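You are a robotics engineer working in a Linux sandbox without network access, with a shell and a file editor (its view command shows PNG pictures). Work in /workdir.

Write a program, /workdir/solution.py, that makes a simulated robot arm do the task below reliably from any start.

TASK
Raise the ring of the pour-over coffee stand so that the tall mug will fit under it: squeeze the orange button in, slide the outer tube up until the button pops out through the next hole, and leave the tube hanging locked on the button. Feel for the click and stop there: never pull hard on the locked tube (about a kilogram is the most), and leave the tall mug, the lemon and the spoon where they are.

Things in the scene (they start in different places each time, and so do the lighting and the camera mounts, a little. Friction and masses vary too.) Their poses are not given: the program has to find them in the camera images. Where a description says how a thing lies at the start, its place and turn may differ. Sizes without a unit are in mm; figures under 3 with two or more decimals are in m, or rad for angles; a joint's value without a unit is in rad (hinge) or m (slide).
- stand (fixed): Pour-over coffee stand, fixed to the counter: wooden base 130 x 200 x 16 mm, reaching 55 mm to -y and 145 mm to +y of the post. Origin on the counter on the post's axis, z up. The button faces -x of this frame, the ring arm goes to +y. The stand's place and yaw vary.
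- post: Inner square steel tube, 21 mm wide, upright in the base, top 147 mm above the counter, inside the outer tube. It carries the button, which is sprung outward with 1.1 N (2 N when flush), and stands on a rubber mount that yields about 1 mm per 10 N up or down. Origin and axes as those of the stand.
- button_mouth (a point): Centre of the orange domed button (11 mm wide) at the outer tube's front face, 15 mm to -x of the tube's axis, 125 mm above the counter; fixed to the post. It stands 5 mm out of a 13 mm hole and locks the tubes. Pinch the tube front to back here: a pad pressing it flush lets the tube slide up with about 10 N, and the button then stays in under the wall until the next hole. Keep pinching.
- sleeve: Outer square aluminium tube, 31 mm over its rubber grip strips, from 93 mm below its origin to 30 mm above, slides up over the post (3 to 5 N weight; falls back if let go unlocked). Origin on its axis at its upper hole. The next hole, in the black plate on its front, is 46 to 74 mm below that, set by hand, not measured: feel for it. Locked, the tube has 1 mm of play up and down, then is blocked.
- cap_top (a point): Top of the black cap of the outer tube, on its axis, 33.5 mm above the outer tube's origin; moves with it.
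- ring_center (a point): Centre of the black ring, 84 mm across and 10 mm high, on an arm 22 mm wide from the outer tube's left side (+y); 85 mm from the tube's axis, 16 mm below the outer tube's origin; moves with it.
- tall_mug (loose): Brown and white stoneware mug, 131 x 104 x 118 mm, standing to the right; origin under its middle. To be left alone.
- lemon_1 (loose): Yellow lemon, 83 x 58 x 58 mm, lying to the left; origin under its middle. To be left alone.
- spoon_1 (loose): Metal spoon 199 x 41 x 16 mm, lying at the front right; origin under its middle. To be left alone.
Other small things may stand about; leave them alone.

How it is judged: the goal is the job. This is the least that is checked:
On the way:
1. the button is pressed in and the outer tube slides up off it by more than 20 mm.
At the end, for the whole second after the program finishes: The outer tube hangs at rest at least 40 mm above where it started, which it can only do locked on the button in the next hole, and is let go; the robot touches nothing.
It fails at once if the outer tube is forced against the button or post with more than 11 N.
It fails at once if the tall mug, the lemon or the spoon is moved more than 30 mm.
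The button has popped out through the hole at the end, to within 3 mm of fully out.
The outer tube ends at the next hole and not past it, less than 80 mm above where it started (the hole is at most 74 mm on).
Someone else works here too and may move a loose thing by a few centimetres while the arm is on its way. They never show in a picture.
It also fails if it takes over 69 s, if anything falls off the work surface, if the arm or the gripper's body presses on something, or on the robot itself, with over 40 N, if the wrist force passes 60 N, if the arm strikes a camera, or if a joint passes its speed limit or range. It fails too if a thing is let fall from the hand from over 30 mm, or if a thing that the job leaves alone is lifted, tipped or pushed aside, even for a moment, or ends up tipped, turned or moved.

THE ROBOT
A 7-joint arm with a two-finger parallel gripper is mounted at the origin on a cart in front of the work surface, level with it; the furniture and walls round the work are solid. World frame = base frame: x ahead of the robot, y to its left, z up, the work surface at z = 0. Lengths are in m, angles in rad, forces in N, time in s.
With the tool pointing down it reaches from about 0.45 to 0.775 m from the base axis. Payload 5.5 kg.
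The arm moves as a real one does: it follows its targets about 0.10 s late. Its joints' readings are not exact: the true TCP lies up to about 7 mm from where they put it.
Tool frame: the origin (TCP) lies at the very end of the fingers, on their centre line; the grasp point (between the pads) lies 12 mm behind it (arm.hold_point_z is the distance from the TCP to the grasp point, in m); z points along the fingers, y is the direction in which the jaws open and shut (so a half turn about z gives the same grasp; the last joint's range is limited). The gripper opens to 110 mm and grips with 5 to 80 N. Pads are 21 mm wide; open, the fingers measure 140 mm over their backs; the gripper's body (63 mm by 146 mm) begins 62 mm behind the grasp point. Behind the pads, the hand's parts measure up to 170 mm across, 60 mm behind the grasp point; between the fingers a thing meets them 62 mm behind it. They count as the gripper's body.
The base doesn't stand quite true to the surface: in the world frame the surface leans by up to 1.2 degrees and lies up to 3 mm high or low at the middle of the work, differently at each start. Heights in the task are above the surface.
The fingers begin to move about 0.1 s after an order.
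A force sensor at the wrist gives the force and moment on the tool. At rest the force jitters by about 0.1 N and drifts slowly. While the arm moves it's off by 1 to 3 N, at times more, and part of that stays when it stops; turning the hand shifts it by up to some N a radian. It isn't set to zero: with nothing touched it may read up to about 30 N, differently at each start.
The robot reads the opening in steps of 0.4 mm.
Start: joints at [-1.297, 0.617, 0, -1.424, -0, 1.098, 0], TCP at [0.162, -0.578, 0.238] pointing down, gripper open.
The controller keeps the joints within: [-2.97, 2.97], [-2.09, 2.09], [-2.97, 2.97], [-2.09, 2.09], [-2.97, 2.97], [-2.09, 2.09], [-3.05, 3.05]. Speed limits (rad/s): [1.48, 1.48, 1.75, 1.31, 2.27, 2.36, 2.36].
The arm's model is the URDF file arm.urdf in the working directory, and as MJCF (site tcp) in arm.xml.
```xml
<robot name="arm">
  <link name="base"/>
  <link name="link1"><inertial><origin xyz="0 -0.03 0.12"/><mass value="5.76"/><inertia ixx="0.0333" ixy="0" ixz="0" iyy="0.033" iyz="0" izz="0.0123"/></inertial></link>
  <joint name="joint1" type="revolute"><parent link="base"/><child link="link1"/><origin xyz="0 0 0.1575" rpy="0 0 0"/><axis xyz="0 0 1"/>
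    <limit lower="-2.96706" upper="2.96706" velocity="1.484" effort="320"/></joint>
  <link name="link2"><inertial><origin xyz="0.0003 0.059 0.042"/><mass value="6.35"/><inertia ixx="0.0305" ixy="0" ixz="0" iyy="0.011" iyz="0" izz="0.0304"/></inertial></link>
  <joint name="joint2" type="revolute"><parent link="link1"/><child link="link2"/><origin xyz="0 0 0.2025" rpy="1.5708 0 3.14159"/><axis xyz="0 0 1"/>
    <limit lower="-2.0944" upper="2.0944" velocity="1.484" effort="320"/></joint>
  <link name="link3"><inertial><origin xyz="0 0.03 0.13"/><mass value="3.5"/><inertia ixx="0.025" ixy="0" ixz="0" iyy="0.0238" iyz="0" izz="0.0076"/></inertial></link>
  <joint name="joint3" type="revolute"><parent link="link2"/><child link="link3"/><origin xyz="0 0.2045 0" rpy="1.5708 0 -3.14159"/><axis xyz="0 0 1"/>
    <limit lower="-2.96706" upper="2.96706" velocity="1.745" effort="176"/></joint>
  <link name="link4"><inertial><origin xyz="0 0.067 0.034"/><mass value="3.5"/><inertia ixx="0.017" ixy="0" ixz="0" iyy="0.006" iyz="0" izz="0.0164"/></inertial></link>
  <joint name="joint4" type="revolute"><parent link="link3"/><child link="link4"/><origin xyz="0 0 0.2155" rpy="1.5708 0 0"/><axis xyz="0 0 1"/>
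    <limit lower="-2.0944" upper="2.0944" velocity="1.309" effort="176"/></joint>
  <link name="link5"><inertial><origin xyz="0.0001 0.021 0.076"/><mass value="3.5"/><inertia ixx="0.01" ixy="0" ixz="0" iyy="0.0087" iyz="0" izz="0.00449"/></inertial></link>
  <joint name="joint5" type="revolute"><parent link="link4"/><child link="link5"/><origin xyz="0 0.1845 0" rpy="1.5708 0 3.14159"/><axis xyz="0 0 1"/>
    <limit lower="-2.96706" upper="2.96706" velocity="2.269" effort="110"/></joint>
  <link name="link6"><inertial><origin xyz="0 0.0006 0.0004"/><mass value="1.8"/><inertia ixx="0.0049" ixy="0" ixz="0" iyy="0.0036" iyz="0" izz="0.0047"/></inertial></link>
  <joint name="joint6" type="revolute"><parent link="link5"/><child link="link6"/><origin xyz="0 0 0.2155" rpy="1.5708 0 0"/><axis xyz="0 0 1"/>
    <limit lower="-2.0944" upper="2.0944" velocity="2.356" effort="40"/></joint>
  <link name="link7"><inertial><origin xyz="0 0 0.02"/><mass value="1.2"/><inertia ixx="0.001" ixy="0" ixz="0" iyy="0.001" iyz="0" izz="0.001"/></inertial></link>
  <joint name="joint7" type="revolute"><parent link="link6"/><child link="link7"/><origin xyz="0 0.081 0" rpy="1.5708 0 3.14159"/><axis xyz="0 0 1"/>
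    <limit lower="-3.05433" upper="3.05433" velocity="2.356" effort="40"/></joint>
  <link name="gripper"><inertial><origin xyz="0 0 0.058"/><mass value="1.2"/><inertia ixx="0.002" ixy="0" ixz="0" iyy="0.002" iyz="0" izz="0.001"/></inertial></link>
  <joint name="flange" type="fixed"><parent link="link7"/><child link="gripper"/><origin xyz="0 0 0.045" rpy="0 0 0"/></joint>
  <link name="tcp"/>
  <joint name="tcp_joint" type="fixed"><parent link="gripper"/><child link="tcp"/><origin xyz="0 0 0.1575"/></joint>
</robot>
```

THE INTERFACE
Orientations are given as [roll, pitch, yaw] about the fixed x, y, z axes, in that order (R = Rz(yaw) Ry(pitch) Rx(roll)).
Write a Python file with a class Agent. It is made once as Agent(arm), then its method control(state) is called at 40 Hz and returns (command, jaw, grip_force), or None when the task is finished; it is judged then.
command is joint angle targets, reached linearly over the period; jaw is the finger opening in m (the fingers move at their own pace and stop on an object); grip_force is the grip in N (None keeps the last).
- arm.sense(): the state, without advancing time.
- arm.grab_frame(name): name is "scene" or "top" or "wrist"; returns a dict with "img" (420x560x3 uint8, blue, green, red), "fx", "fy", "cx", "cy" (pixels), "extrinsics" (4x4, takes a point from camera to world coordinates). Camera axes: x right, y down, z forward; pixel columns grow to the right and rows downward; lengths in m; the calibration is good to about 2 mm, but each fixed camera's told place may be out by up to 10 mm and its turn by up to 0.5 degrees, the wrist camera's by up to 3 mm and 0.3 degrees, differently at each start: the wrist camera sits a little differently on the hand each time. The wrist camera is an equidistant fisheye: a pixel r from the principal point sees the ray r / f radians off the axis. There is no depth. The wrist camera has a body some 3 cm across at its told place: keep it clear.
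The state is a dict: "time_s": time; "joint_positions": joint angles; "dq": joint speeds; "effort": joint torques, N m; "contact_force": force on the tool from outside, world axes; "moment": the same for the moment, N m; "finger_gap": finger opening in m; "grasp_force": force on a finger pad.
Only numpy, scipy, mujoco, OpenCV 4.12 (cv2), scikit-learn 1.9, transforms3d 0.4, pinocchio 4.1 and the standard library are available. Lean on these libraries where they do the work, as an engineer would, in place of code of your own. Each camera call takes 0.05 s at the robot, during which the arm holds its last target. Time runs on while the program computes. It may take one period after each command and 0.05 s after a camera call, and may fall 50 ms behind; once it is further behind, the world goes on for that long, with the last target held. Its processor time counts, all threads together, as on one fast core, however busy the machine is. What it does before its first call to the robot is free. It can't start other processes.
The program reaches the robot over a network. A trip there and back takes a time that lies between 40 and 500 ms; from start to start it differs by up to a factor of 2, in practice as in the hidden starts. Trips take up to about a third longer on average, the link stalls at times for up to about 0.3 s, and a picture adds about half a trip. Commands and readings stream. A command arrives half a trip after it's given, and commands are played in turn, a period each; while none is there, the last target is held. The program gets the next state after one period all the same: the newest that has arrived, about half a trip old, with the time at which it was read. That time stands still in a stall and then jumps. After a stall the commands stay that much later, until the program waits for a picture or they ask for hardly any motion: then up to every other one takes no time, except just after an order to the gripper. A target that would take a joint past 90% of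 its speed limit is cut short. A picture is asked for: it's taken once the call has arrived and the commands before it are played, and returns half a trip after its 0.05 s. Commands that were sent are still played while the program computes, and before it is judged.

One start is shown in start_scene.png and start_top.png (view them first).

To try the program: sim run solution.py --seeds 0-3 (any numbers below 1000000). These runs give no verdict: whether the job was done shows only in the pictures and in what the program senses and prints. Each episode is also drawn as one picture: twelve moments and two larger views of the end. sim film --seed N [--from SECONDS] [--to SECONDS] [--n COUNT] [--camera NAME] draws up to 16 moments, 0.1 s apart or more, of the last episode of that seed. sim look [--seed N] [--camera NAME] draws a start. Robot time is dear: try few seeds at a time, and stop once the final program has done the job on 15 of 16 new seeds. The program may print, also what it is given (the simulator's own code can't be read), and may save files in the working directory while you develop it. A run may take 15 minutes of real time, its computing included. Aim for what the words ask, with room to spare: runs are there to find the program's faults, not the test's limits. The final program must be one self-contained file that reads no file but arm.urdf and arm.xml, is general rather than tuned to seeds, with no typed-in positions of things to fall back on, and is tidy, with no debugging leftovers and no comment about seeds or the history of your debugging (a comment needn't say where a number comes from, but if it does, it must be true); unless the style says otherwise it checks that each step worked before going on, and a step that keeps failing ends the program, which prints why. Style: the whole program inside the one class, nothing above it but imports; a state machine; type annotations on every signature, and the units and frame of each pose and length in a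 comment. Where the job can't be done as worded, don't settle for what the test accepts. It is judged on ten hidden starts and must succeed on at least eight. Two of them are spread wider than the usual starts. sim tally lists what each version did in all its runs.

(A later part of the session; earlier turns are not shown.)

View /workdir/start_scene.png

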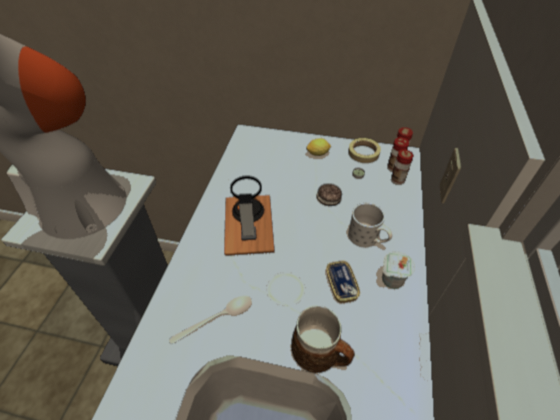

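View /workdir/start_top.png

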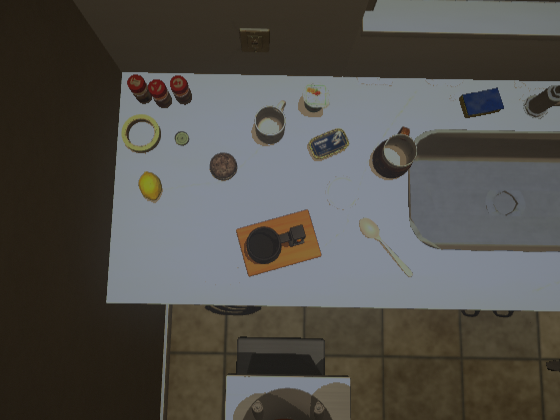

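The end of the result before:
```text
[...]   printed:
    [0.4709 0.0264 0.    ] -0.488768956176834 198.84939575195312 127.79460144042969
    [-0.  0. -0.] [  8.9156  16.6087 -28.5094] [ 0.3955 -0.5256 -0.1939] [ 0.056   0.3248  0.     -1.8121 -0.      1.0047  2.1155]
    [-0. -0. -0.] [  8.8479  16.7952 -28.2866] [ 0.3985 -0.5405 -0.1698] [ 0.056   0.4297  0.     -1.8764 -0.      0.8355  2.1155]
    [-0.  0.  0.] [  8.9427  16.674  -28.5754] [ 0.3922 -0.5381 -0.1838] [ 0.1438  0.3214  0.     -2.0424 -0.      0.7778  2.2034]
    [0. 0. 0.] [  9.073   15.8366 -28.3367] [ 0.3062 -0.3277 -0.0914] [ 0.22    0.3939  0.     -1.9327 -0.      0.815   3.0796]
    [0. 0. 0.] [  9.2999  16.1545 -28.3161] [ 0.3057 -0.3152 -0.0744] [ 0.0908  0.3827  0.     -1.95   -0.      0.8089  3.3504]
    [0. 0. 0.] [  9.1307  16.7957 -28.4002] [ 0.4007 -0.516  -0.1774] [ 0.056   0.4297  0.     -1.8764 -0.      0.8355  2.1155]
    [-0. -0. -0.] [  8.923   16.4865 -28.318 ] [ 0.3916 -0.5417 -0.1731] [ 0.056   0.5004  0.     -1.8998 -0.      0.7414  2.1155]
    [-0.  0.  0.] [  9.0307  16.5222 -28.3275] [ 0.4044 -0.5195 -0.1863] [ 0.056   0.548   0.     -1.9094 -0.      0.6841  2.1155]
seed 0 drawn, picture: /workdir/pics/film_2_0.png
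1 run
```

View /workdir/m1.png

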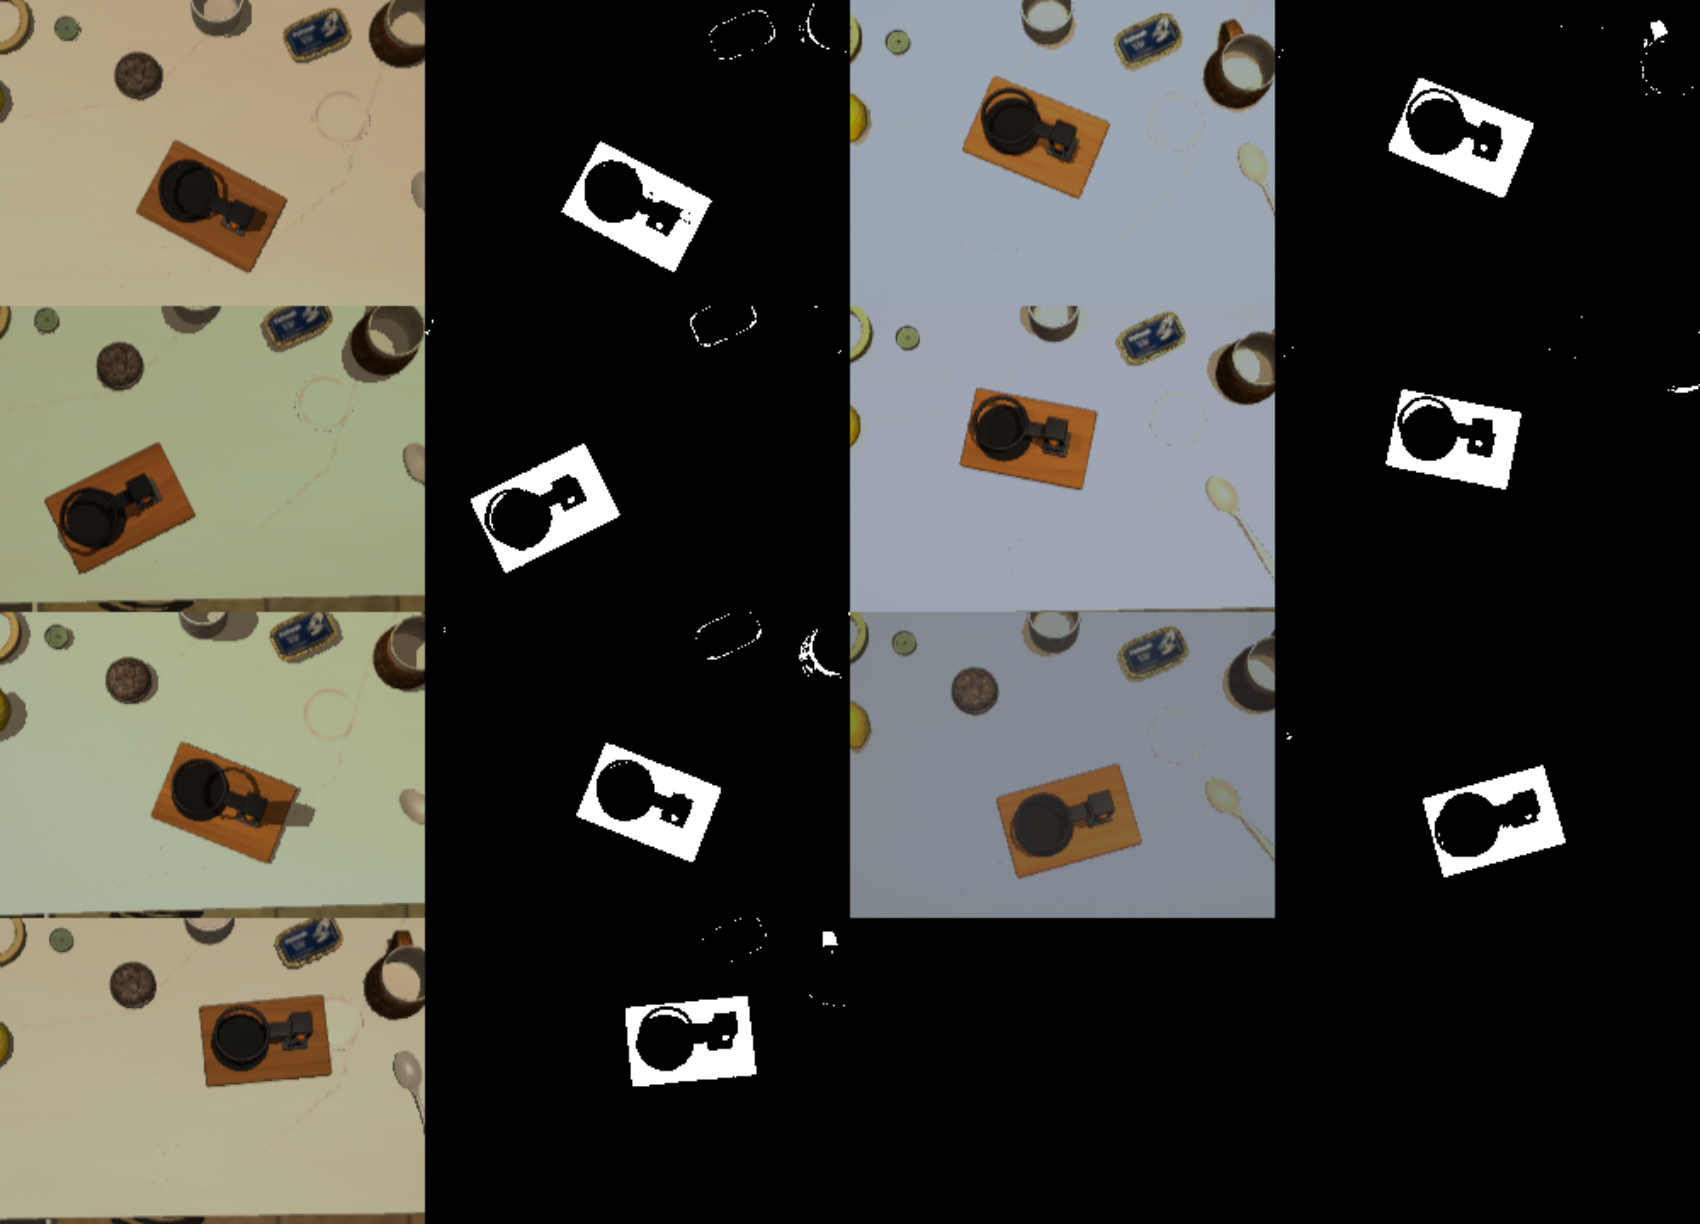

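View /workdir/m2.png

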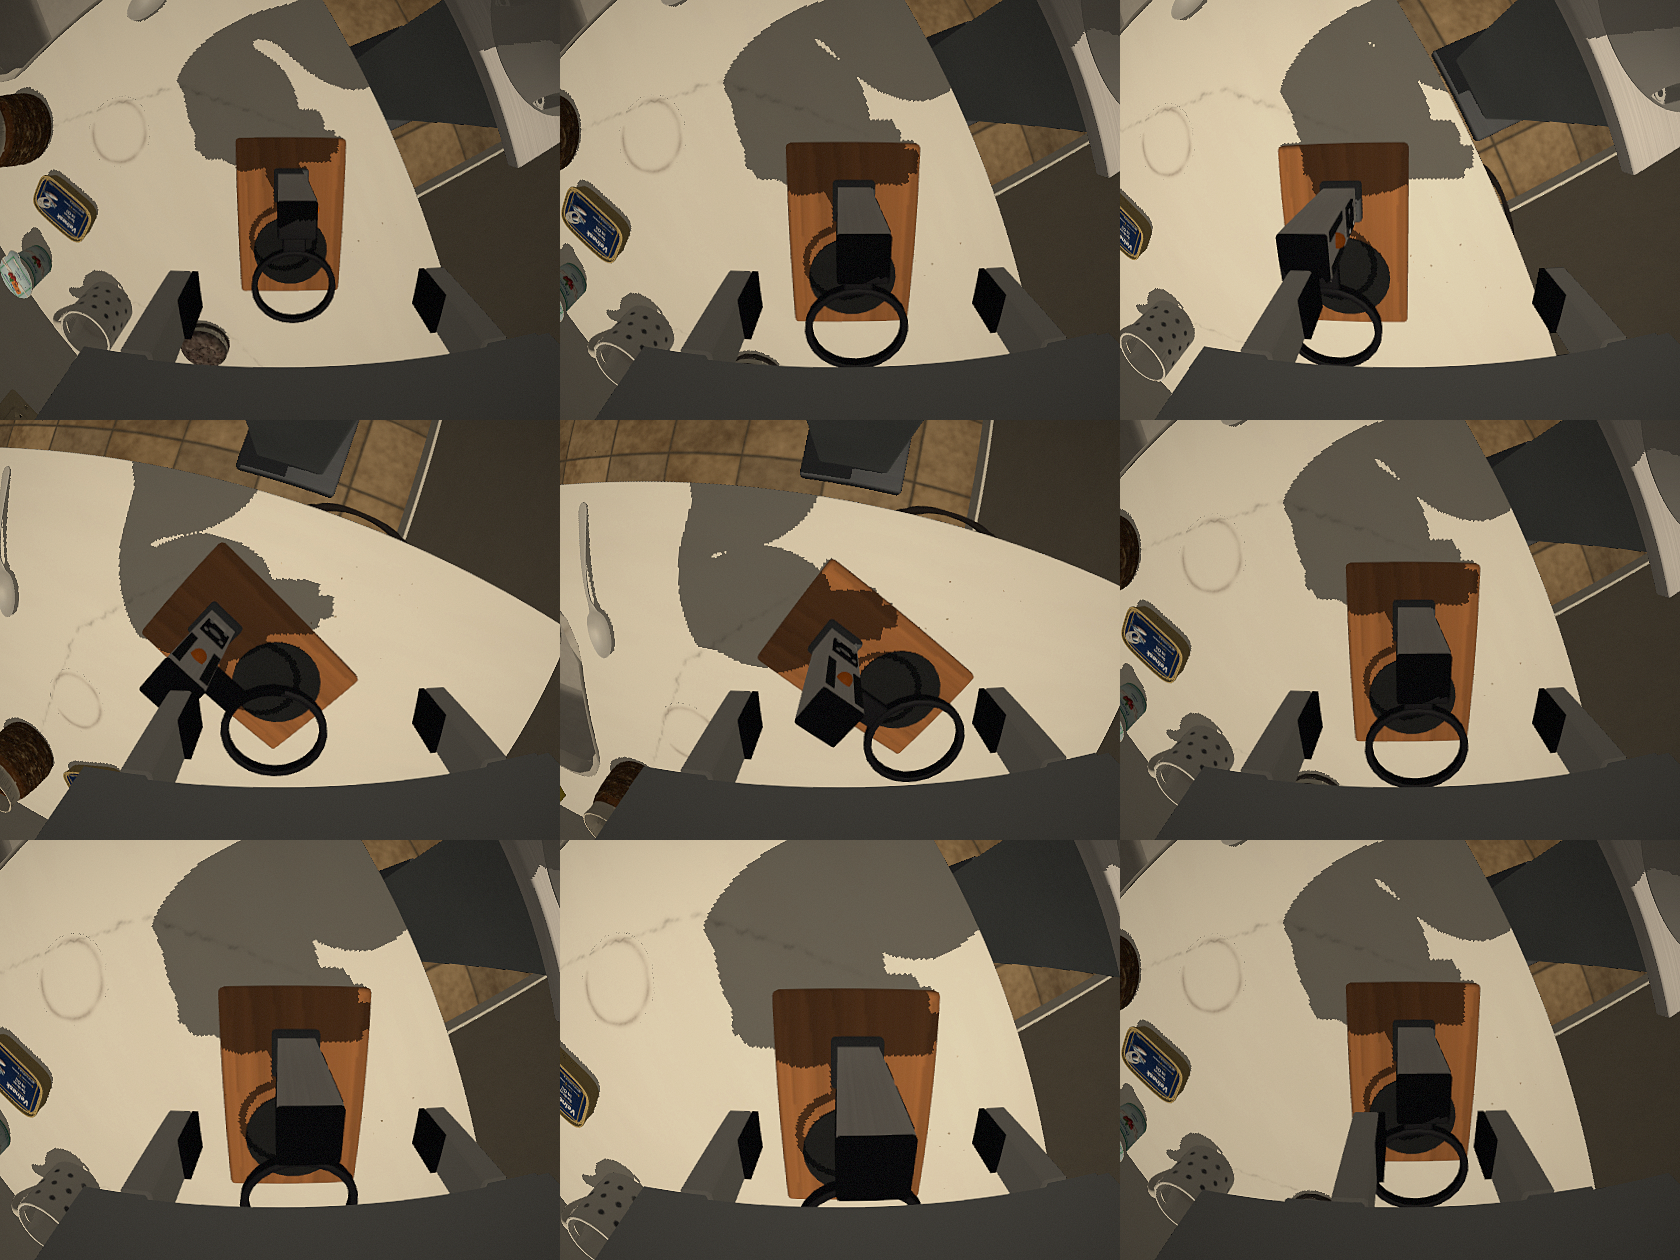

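```bash
cd /workdir; python -c "
import pickle,cv2,numpy as np
F,o,a,l=pickle.load(open('d/p1.pkl','rb'))
g=lambda i:(255*(i/255.)**0.6).astype(np.uint8)
c=[F[3]['img'][160:310,140:290],F[4]['img'][160:310,120:270],F[5]['img'][185:335,210:360]]
c2=[F[2]['img'][160:310,230:380],F[8]['img'][220:370,240:390],F[9]['img'][220:370,220:370]]
cv2.imwrite('m1.png',cv2.resize(g(np.vstack([np.hstack(c),np.hstack(c2)])),None,fx=4,fy=4,interpolation=cv2.INTER_CUBIC))
import mujoco
m=mujoco.MjModel.from_xml_path('arm.xml'); d=mujoco.MjData(m)
np.set_printoptions(precision=5,suppress=True)
for f in F[1:]:
  d.qpos[:]=f['st']['joint_positions']; mujoco.mj_kinematics(m,d)
  T=np.eye(4); T[:3,:3]=d.site_xmat[0].reshape(3,3); T[:3,3]=d.site_xpos[0]; print((np.linalg.inv(T)@f['extrinsics'])[:3].ravel(), f['st']['joint_positions']-f['q'])
"
```

View /workdir/m1.png

```text
[-0.00004  0.94907  0.31507 -0.08065 -1.       0.00022 -0.00078  0.01352
 -0.0008  -0.31507  0.94907 -0.13716] [ 0.  0.  0.  0.  0.  0. -0.]
[-0.00005  0.94907  0.31507 -0.08064 -1.       0.00021 -0.00078  0.01352
 -0.00081 -0.31507  0.94907 -0.13716] [-0.  0. -0.  0. -0.  0.  0.]
[-0.00004  0.94907  0.31507 -0.08065 -1.       0.00021 -0.00078  0.01352
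 -0.00081 -0.31507  0.94907 -0.13716] [ 0. -0. -0.  0. -0.  0.  0.]
[-0.00004  0.94907  0.31507 -0.08065 -1.       0.00021 -0.00078  0.01352
 -0.0008  -0.31507  0.94907 -0.13716] [-0.       0.       0.       0.       0.      -0.      -0.02524]
[-0.00016  0.94907  0.31507 -0.08063 -1.       0.00011 -0.00081  0.01348
 -0.00081 -0.31507  0.94907 -0.13715] [ 0.00011  0.      -0.       0.00002 -0.       0.00001 -0.29605]
[-0.00004  0.94907  0.31507 -0.08065 -1.       0.00022 -0.00078  0.01352
 -0.00081 -0.31507  0.94907 -0.13716] [ 0. -0.  0.  0.  0. -0.  0.]
[-0.00004  0.94907  0.31507 -0.08064 -1.       0.00021 -0.00078  0.01352
 -0.0008  -0.31507  0.94907 -0.13716] [-0.  0. -0.  0. -0.  0. -0.]
[-0.00004  0.94907  0.31507 -0.08065 -1.       0.00021 -0.00078  0.01352
 -0.0008  -0.31507  0.94907 -0.13716] [ 0. -0.  0. -0.  0.  0.  0.]
[-0.00004  0.94907  0.31506 -0.08065 -1.       0.00022 -0.00078  0.01352
 -0.00081 -0.31506  0.94907 -0.13716] [-0.      -0.       0.00001  0.       0.      -0.      -0.     ]
```

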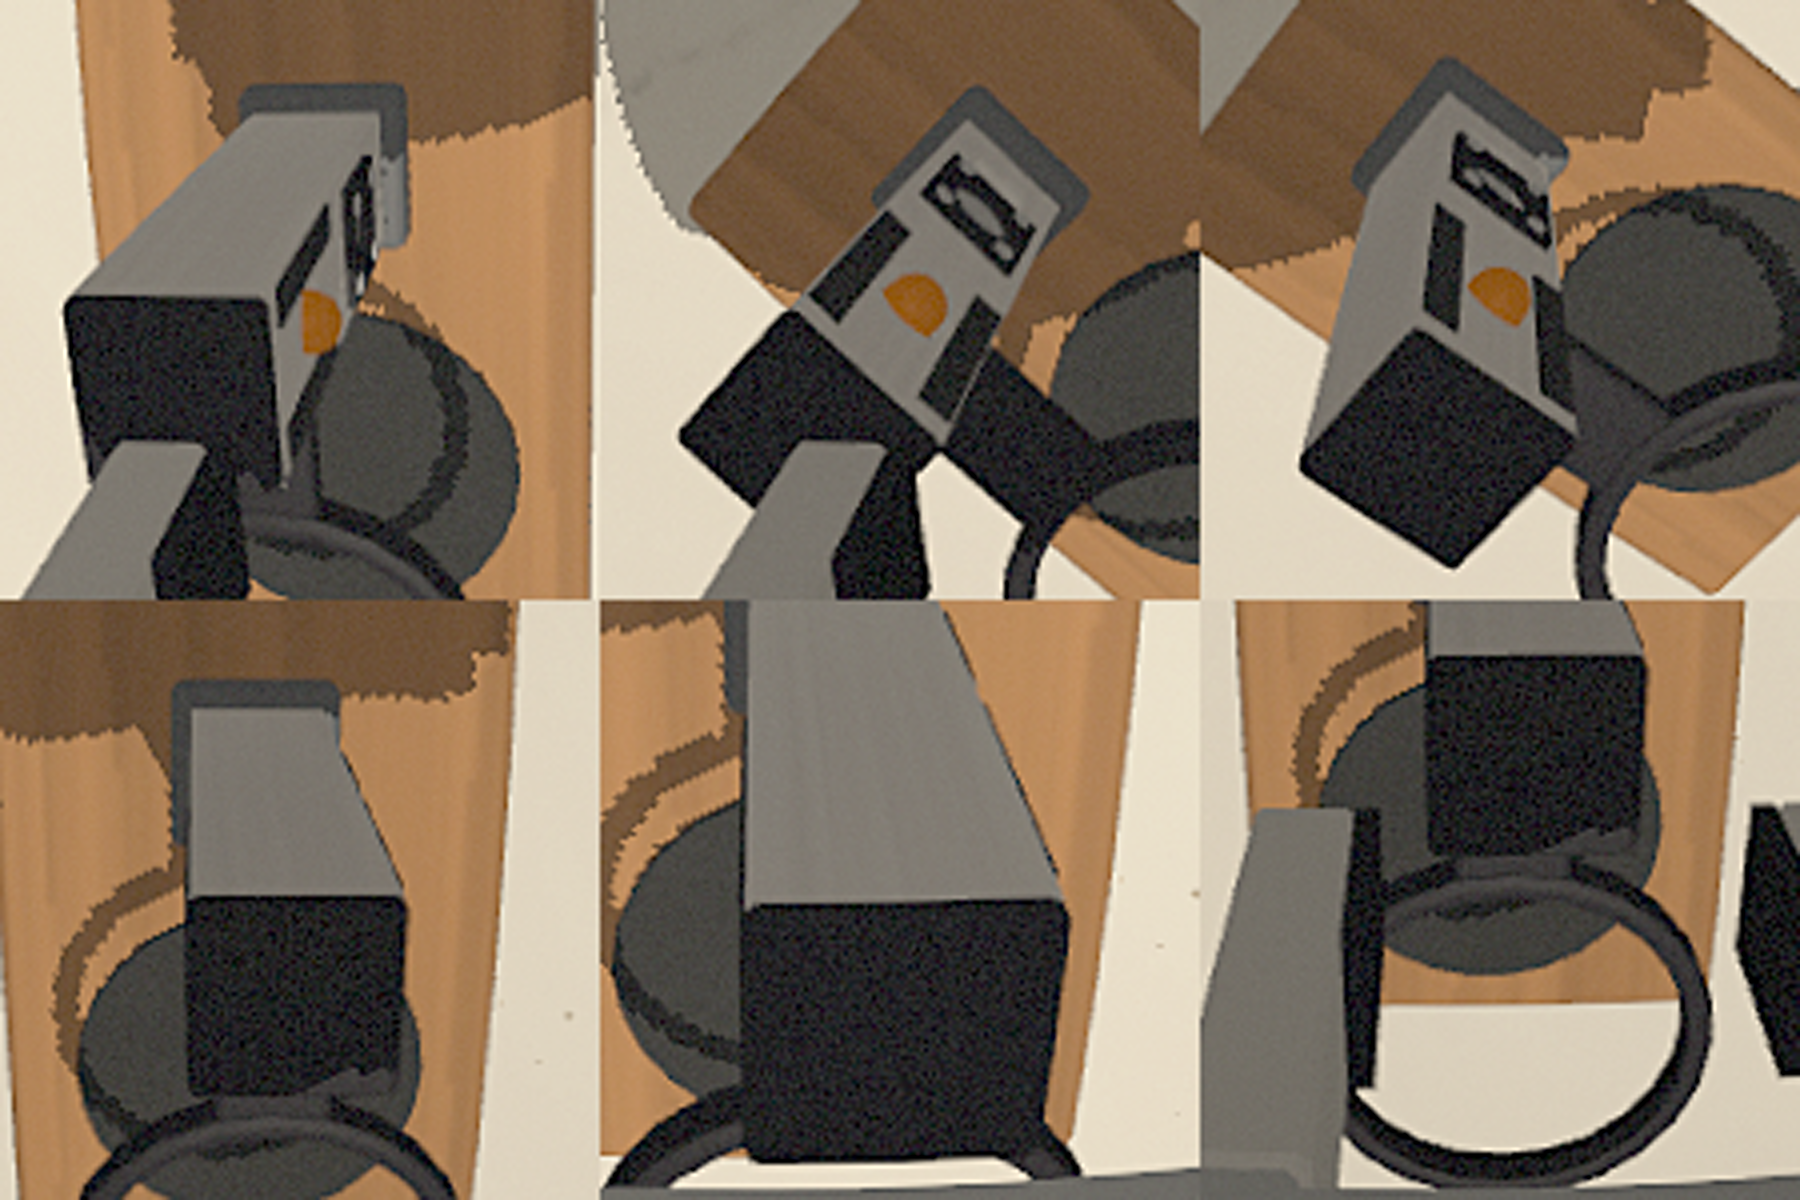

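```bash
cd /workdir; cat > fit.py <<'E'
import pickle,cv2,numpy as np,itertools,time
from scipy.spatial.transform import Rotation as Rot
from scipy.optimize import least_squares
from scipy.ndimage import map_coordinates
np.set_printoptions(precision=3,suppress=True,linewidth=160)
def proj(f,P,k=1):
    E=f['extrinsics']; c=(P-E[:3,3])@E[:3,:3]; r=np.hypot(c[:,0],c[:,1])+1e-12
    return c[:,:2]*(k*np.arctan2(r,c[:,2])/r)[:,None]*[f['fx'],f['fy']]+[f['cx'],f['cy']]
def place(x,P): return Rot.from_euler('xyz',x[3:6]).apply(P)+x[:3]
def outline(lo,hi,eye,n=24):
    b=np.array([lo,hi]); seen=np.array([eye<b[0],eye>b[1]]); out=[]
    for ax in range(3):
        i,j=[k for k in range(3) if k!=ax]
        for si,sj in itertools.product((0,1),(0,1)):
            if seen[si,i]!=seen[sj,j]:
                a=np.zeros(3); a[i]=b[si,i]; a[j]=b[sj,j]; e=a.copy(); a[ax]=lo[ax]; e[ax]=hi[ax]; out.append((a,e,ax))
    return out
def edges(f,x,reach):
    img=f['img'].astype(np.float32); img=cv2.GaussianBlur(img,(0,0),0.7)
    wood=(img[...,2]-img[...,0])/(img[...,2]+img[...,0]+10); lum=np.log(img.mean(2)+10)*0.5
    eye=Rot.from_euler('xyz',x[3:6]).inv().apply(f['extrinsics'][:3,3]-x[:3])
    L=[(a,b,[0,.045,.008],-wood,0) for a,b,_ in outline([-.065,-.055,0],[.065,.145,.016],eye)]
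    L+=[(a,b,[0,0,.1],wood,1) for a,b,ax in outline([-.015,-.015,.05],[.015,.015,.15],eye) if ax==2]
    L+=[(np.array([-.013,-.0155,.155]),np.array([.013,-.0155,.155]),[0,0,.158],lum,2)]
    out=[]
    for a,b,c,ch,kind in L:
        P=a+np.linspace(.06,.94,24)[:,None]*(b-a); uv=proj(f,place(x,P)); t=np.gradient(uv,axis=0); n=t[:,::-1]*[1,-1]; n/=np.linalg.norm(n,axis=1)[:,None]
        n*=np.sign(((uv-proj(f,place(x,np.array([c]))))*n).sum())
        s=np.arange(-reach,reach+.01,.25); Q=uv[:,None]+s[None,:,None]*n[:,None]
        pr=lambda d: map_coordinates(ch,(Q+d*n[:,None]).transpose(2,0,1)[::-1],order=1,mode='nearest')
        g=pr(1)-pr(-1); k=g.argmax(1); ok=(g.max(1)>0.15)&(k>0)&(k<len(s)-1)
        out.append(np.c_[P,uv+s[k][:,None]*n,n,np.full(24,kind)][ok])
    return np.vstack(out)
def fit(Fs,x,tilt=0.02):
    for reach in(16,8,4,3):
        Es=[edges(f,x,reach) for f in Fs]
        def res(x): return np.concatenate([((proj(f,place(x,e[:,:3]))-e[:,3:5])*e[:,5:7]).sum(1) for f,e in zip(Fs,Es)]+[x[3:5]/tilt])
        r=least_squares(res,x,loss='cauchy',f_scale=reach/4,x_scale=[.001]*3+[.01]*3); x=r.x
    kind=np.concatenate([e[:,7] for e in Es]); rr=r.fun[:-2]
    return x,Es,[(int((kind==k).sum()),round(np.median(rr[kind==k]),2),round(np.median(abs(rr[kind==k])),2)) for k in range(3)]
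def draw(f,e,x):
    im=cv2.resize(f['img'],None,fx=3,fy=3)
    for p in e[:,3:5]: cv2.circle(im,tuple(np.int32(p*3+1)),2,(0,255,0),-1)
    for p in proj(f,place(x,np.r_[e[:,:3],[[-.0175,0,.125]]])): cv2.circle(im,tuple(np.int32(p*3+1)),1,(255,0,255),-1)
    return im[380:1150,400:1250]
if __name__=='__main__':
    F,o,a,l=pickle.load(open('d/p1.pkl','rb')); x0=np.r_[o,0,0,a]
    for ids in([1],[2],[3],[7],[8],[1,2],[2,3],[1,3,8],[1,2,3,7,8]):
        t=time.time(); x,Es,st=fit([F[i] for i in ids],x0); print(ids,place(x,np.array([[0,0,.125]]))[0]*1000,np.degrees(x[3:]),st,round(time.time()-t,2))
    ims=[draw(F[i],e,x) for i,e in zip(ids,Es)]
    cv2.imwrite('m1.png',np.vstack([np.hstack(ims[:2]),np.hstack([ims[2],ims[4]])]))
E
python fit.py
```

View /workdir/m1.png

```text
[1] [476.684  26.884 123.112] [  0.931   1.067 -27.854] [(142, np.float64(0.02), np.float64(0.25)), (29, np.float64(-1.82), np.float64(1.82)), (24, np.float64(-0.03), np.float64(0.04))] 0.08
[2] [472.009  28.777 124.827] [  0.764  -0.938 -28.228] [(143, np.float64(-0.01), np.float64(0.26)), (34, np.float64(-0.23), np.float64(0.23)), (24, np.float64(0.01), np.float64(0.01))] 0.06
[3] [474.857  27.056 126.123] [  0.798  -0.033 -27.345] [(116, np.float64(-0.02), np.float64(0.48)), (29, np.float64(-0.19), np.float64(0.19)), (24, np.float64(0.02), np.float64(0.02))] 0.07
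[7] [471.593  28.588 125.499] [  0.745  -1.012 -28.022] [(140, np.float64(-0.01), np.float64(0.27)), (28, np.float64(-0.2), np.float64(0.3)), (24, np.float64(-0.02), np.float64(0.24))] 0.06
[8] [471.327  28.949 125.306] [  0.502  -1.115 -28.056] [(124, np.float64(-0.0), np.float64(0.23)), (24, np.float64(-0.12), np.float64(0.24)), (24, np.float64(0.03), np.float64(0.22))] 0.06
[1, 2] [472.314  28.802 124.414] [  0.8    -0.915 -28.173] [(285, np.float64(0.03), np.float64(0.28)), (72, np.float64(-0.61), np.float64(0.66)), (48, np.float64(-0.01), np.float64(0.02))] 0.1
[2, 3] [473.683  27.699 125.586] [  0.793  -0.234 -27.888] [(265, np.float64(0.22), np.float64(0.35)), (53, np.float64(-1.33), np.float64(1.33)), (48, np.float64(0.1), np.float64(0.24))] 0.11
[1, 3, 8] [473.171  27.818 125.884] [  0.743  -0.381 -27.847] [(390, np.float64(0.23), np.float64(0.48)), (67, np.float64(-1.03), np.float64(1.03)), (72, np.float64(-0.01), np.float64(0.23))] 0.16
[1, 2, 3, 7, 8] [471.779  28.651 125.54 ] [  0.731  -1.055 -27.994] [(671, np.float64(0.03), np.float64(0.3)), (154, np.float64(-0.86), np.float64(1.07)), (120, np.float64(-0.05), np.float64(0.2))] 0.26
```

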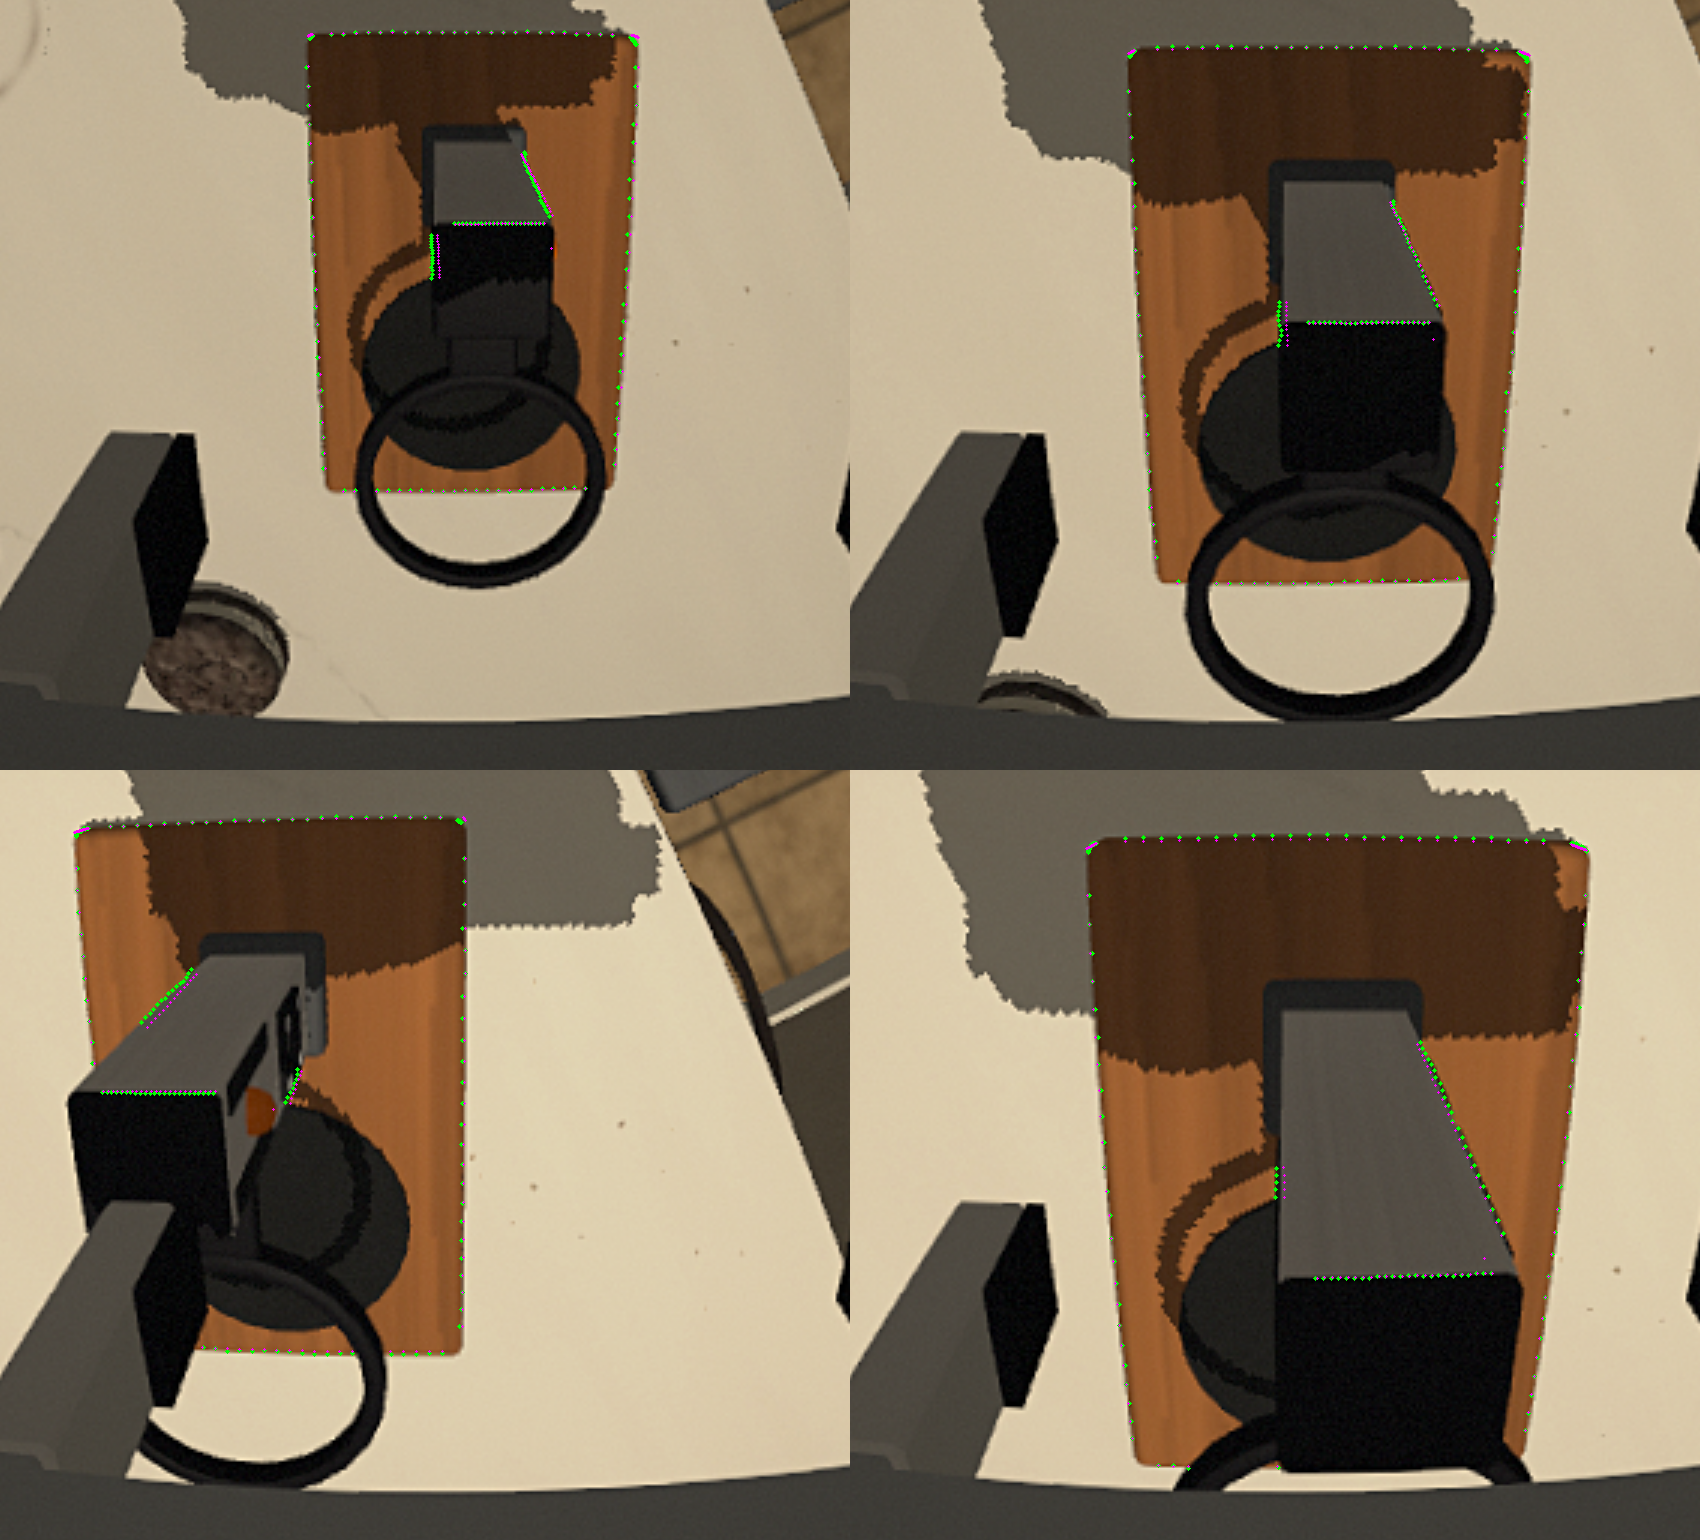

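```bash
cd /workdir; cat > fit2.py <<'E'
from fit import *
CAP=.0155
def edges(f,x,reach):
    img=cv2.GaussianBlur(f['img'].astype(np.float32),(0,0),0.7)
    px=img[::4,::4].reshape(-1,3); img=img/np.median(px[px.sum(1)>np.percentile(px.sum(1),85)],axis=0)
    wood=img[...,2]-img[...,0]; lum=img.mean(2)
    eye=Rot.from_euler('xyz',x[3:6]).inv().apply(f['extrinsics'][:3,3]-x[:3])
    u=np.linspace(.08,.92,24)[:,None]
    L=[(a+u*(b-a),[0,.045,.008],-wood,.05,0) for a,b,ax in outline([-.065,-.055,0],[.065,.145,.016],eye) if ax<2]
    L+=[(a+u*(b-a),[0,0,.1],wood,.05,1) for a,b,ax in outline([-.015,-.015,.06],[.015,.015,.15],eye) if ax==2 and a[1]<0]
    L+=[(a+u*(b-a),[0,0,.157],lum,.05,2+ax) for a,b,ax in outline([-CAP,-CAP,.155],[CAP,CAP,.1585],eye) if ax<2 and a[1]<0]
    th=np.linspace(-.6,np.pi+.6,48); d=np.c_[np.cos(th),np.sin(th),0*th]; P=[0,.085,.109]+.042*d; P[:,2]+=np.where(((eye-P)*d).sum(1)>0,-.005,.005)
    L.append((P,[0,.085,.109],lum,.1,4))
    out=[]
    for P,c,ch,thr,kind in L:
        uv=proj(f,place(x,P)); t=np.gradient(uv,axis=0); n=t[:,::-1]*[1,-1]; n/=np.linalg.norm(n,axis=1)[:,None]
        n*=np.sign(((uv-proj(f,place(x,np.array([c]))))*n).sum())
        s=np.arange(-reach,reach+.01,.25); Q=uv[:,None]+s[None,:,None]*n[:,None]
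        pr=lambda d: map_coordinates(ch,(Q+d*n[:,None]).transpose(2,0,1)[::-1],order=1,mode='nearest')
        g=pr(1)-pr(-1); k=g.argmax(1); ok=(g.max(1)>thr)&(k>0)&(k<len(s)-1)
        out.append(np.c_[P,uv+s[k][:,None]*n,n,np.full(len(P),kind)][ok])
    return np.vstack(out)
def fit(Fs,x,tilt=0.02):
    for reach in(16,8,4,3):
        Es=[edges(f,x,reach) for f in Fs]
        def res(x): return np.concatenate([((proj(f,place(x,e[:,:3]))-e[:,3:5])*e[:,5:7]).sum(1) for f,e in zip(Fs,Es)]+[x[3:5]/tilt])
        r=least_squares(res,x,loss='cauchy',f_scale=reach/4,x_scale=[.001]*3+[.01]*3); x=r.x
    kind=np.concatenate([e[:,7] for e in Es]); rr=r.fun[:-2]
    return x,Es,' '.join('%d:%.2f/%.2f'%((kind==k).sum(),np.median(rr[kind==k]),np.median(abs(rr[kind==k]))) for k in range(5))
if __name__=='__main__':
    F,o,a,l=pickle.load(open('d/p1.pkl','rb')); x0=np.r_[o,0,0,a]
    for ids in([1],[2],[3],[7],[8],[1,2],[2,3],[1,3,8],[1,2,3,7,8]):
        t=time.time(); x,Es,st=fit([F[i] for i in ids],x0); print(ids,place(x,np.array([[0,0,.125]]))[0]*1000,np.degrees(x[3:]),st,round(time.time()-t,2))
    ims=[draw(F[i],e,x) for i,e in zip(ids,Es)]
    cv2.imwrite('m1.png',np.vstack([np.hstack(ims[:2]),np.hstack([ims[2],ims[4]])]))
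E
python fit2.py
```

View /workdir/m1.png

```text
[1] [472.81   27.079 126.87 ] [  0.947  -0.39  -28.116] 93:0.24/0.25 24:-0.51/0.51 24:-0.04/0.04 33:-0.23/0.24 44:-0.19/0.28 0.07
[2] [472.455  27.093 126.956] [  0.893  -0.425 -28.009] 94:0.22/0.23 28:-1.05/1.05 24:0.01/0.01 43:-0.23/0.23 48:0.01/0.32 0.06
[3] [473.065  26.959 127.523] [  0.888  -0.151 -28.096] 77:0.01/0.24 23:-0.51/0.51 23:-0.03/0.03 48:0.27/0.27 31:-0.21/0.52 0.06
[7] [472.154  26.854 127.445] [  0.782  -0.431 -28.031] 93:0.23/0.26 32:-1.44/1.44 24:0.00/0.13 44:-0.25/0.31 15:0.46/0.47 0.06
[8] [471.975  26.972 127.474] [  0.701  -0.452 -28.001] 77:0.23/0.25 31:-1.53/1.53 24:-0.01/0.23 39:-0.20/0.21 6:0.87/0.87 0.07
[1, 2] [472.594  27.115 126.847] [  0.913  -0.434 -28.025] 187:0.23/0.23 52:-0.97/0.97 48:-0.00/0.01 78:-0.23/0.30 94:-0.24/0.30 0.11
[2, 3] [472.525  26.82  127.833] [  0.881  -0.325 -28.06 ] 171:0.26/0.27 51:-0.78/0.78 47:-0.01/0.27 90:0.22/0.23 80:0.22/0.28 0.11
[1, 3, 8] [472.378  26.726 128.026] [  0.893  -0.365 -28.15 ] 247:0.26/0.46 77:-0.51/0.51 71:0.21/0.45 121:0.26/0.70 85:-0.02/0.30 0.16
[1, 2, 3, 7, 8] [472.274  26.787 127.795] [  0.846  -0.412 -28.083] 433:0.44/0.47 137:-0.80/0.80 119:0.02/0.23 210:-0.15/0.53 147:-0.01/0.29 0.23
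```

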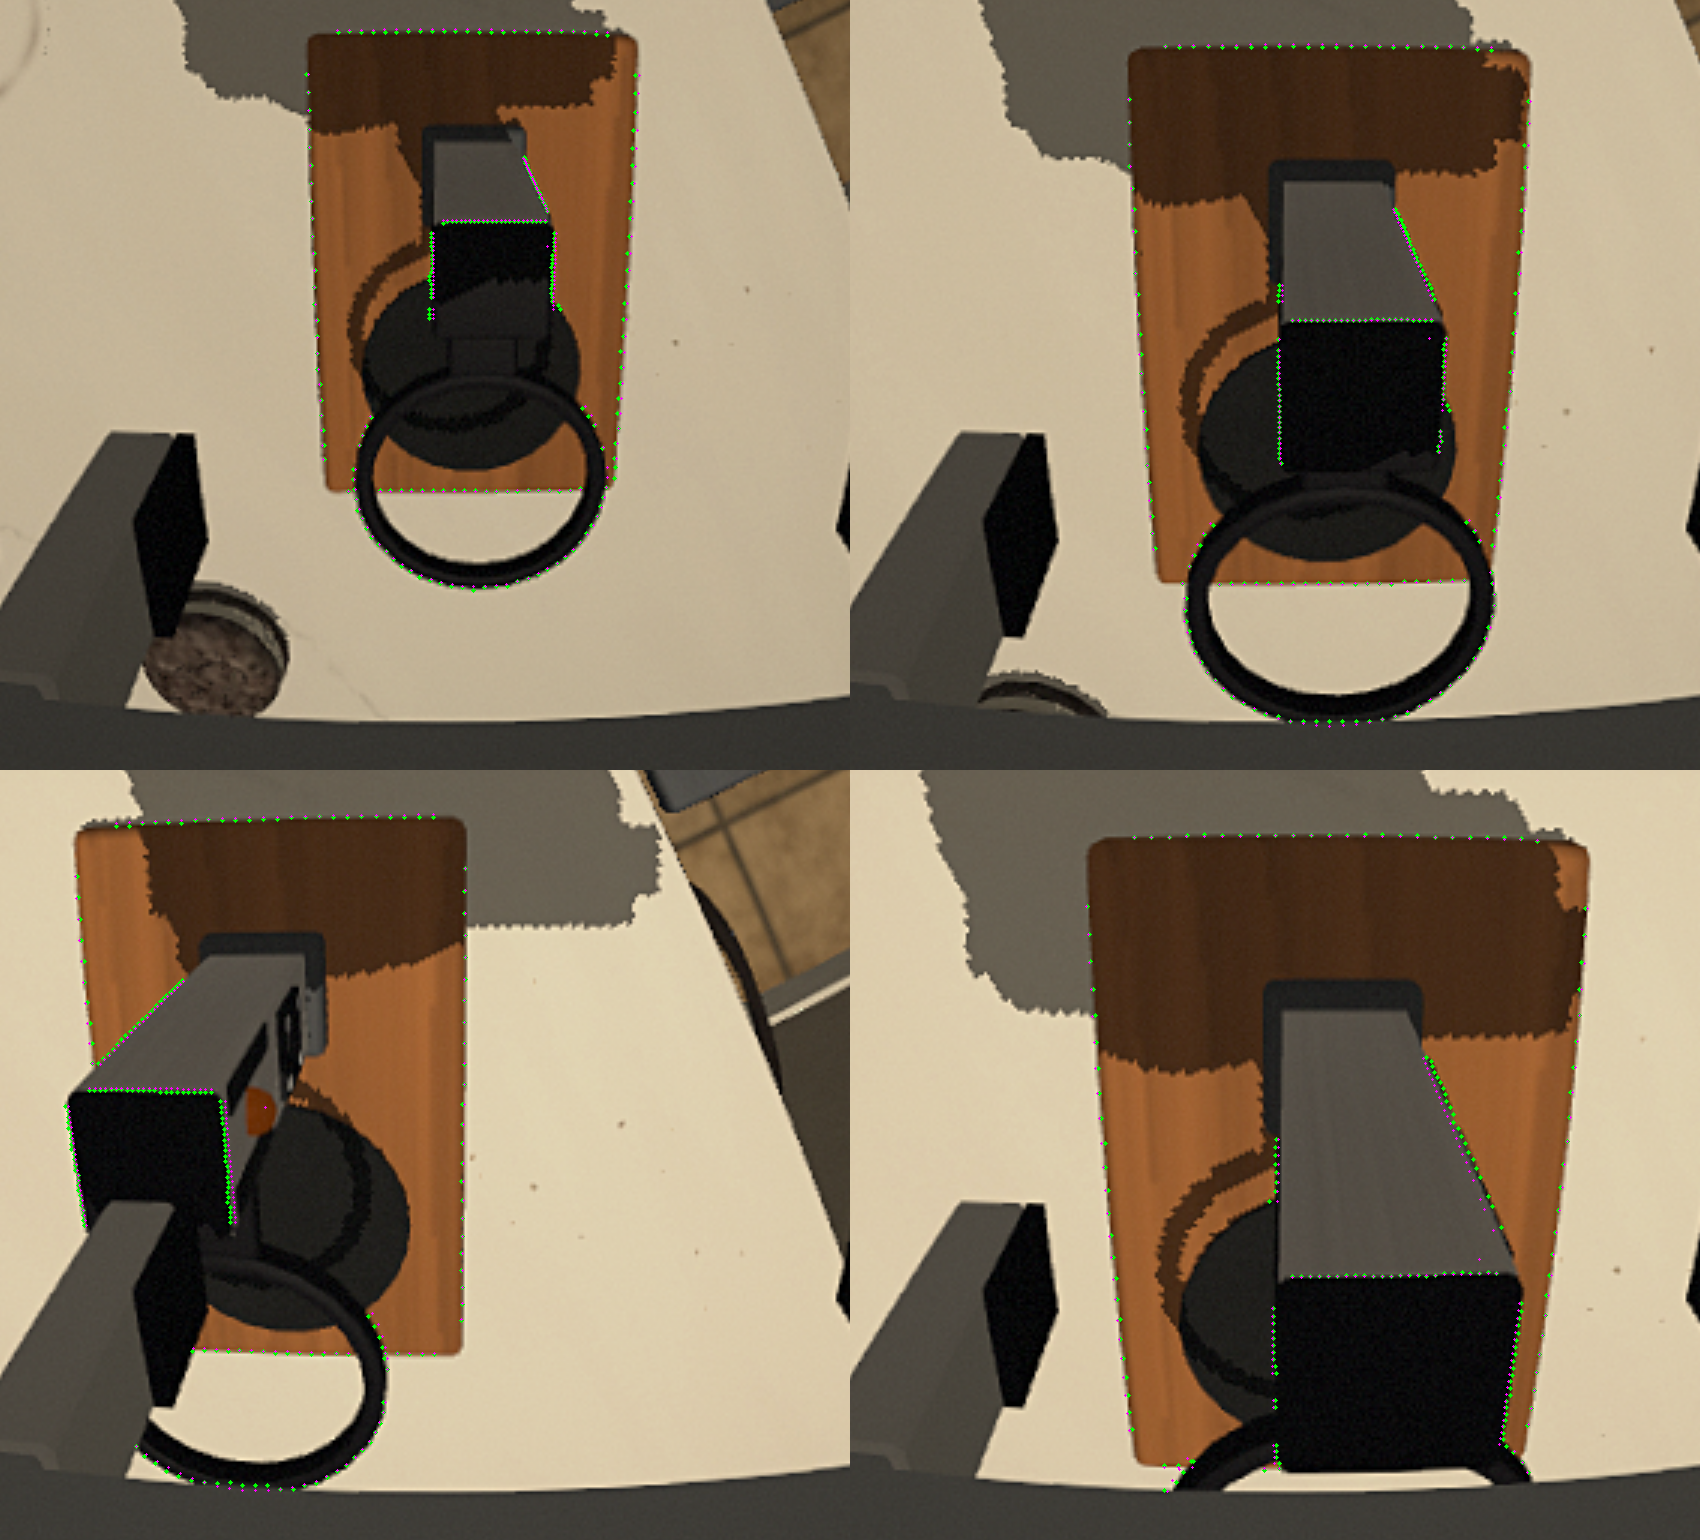

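```bash
cd /workdir; python - <<'E'
a=open('fit.py').read(); a=a[:a.index('def edges')]
b=open('fit2.py').read(); b=b[b.index('CAP='):b.index("if __name__")]
b='\n'.join(l for l in b.split('\n') if '[0,0,.1],wood' not in l).replace('for k in range(5)','for k in (0,2,3,4)')
c=open('p1.py').read(); c=c[:c.index('        poses=')]
c+='''        s.jaw=0.06
        yield from s.go(o+[0,0,.21],R,3)
        f=s.arm.grab_frame('wrist'); f['st']=s.arm.sense(); f['q']=s.q; F.append(f)
        x,_,st=fit([f],np.r_[o,0,0,a]); print(x,st)
        S=Rot.from_euler('xyz',x[3:]).as_matrix(); o=x[:3]; R=np.c_[S[:,1],S[:,0],-S[:,2]]
        yield from s.go(o+S@[0,0,.18],R,.6)
        yield from s.go(o+S@[0,0,.11],R,1.2)
        f=s.arm.grab_frame('wrist'); f['st']=s.arm.sense(); f['q']=s.q; F.append(f)
        print(fit([f],x)[::2])
        s.p=np.array([0,0,.11]); 
        def wait(T,v=(0,0,0),k=0):
            for i in range(int(T*40)):
                s.p=s.p+np.array(v)/40+k*np.clip((s.st['contact_force']-f0)@S,-4,4)*[1,1,0]/40; s.q=s.ik(o+S@s.p,R,s.q); yield
        s.grip=5; s.jaw=0.046; f0=np.zeros(3)
        yield from wait(1)
        f0=np.mean([l[0]['contact_force'] for l in s.log[-12:]],0); m0=np.mean([l[0]['moment'] for l in s.log[-12:]],0)
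        for i in range(80):
            s.jaw-=0.00025; yield
        yield from wait(1)
        yield from wait(2,k=0.0001)
        s.grip=20
        yield from wait(2,k=0.0001)
        for v in ([.0004,0,0],[-.0004,0,0],[0,.0004,0],[0,-.0004,0]):
            yield from wait(.4,v); yield from wait(.6)
        while s.p[2]<.186:
            h=s.p[2]-.11
            yield from wait(.025,[0,0,.001 if h<.005 else .008 if h<.038 else .0015],k=0.00005)
            if ((s.st['contact_force']-f0)@S)[2]<-12: print('stop',h); break
        yield from wait(.2,[0,0,-.005]); yield from wait(1)
        s.jaw=.06; yield from wait(1)
        yield from s.go(o+S@[0,0,.26],R,1)
        yield from s.go(o+S@[-.06,0,.26],R,1)
        f=s.arm.grab_frame('wrist'); f['st']=s.arm.sense(); f['q']=s.q; F.append(f)
        pickle.dump((F,x,f0,m0,s.log),open('d/p2.pkl','wb'))
    def control(s,st):
        s.st=st
        try: next(s.g)
        except StopIteration: return None
        s.log.append((st,s.q,s.jaw,s.grip))
        if len(s.log)%400==0 and False: pass
        return s.q,s.jaw,s.grip
'''
c=c.replace('s.log=[]','s.log=[]; s.grip=20')
open('p2.py','w').write(a+b+c)
E
sim run p2.py --seeds 0; python -c "import matplotlib; print(matplotlib.__version__)"
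```

```text
seed 0: ran (46.15 s, 0.1 s of it while the program computed)
  peaks (forces smoothed over 0.04 s; joint_speed as a share of its limit): {'wrist_N': 14.0, 'joint_speed': 0.57}
  printed:
    [0.4709 0.0264 0.    ] -0.488768956176834 198.84939575195312 127.79460144042969
    [ 0.4745  0.0281  0.0023  0.0136 -0.0079 -0.4874] 88:0.25/0.25 24:-0.01/0.01 40:-0.16/0.16 41:-0.22/0.26
    (array([ 0.4736,  0.028 ,  0.0027,  0.0126, -0.0088, -0.4862]), '59:0.23/0.29 24:-0.02/0.26 30:-0.44/0.45 2:0.14/0.48')
    stop 0.05489999999999852
seed 0 drawn, picture: /workdir/pics/film_3_0.png
1 run
Traceback (most recent call last):
  File "<string>", line 1, in <module>
    import matplotlib; print(matplotlib.__version__)
    ^^^^^^^^^^^^^^^^^
ModuleNotFoundError: No module named 'matplotlib'
```

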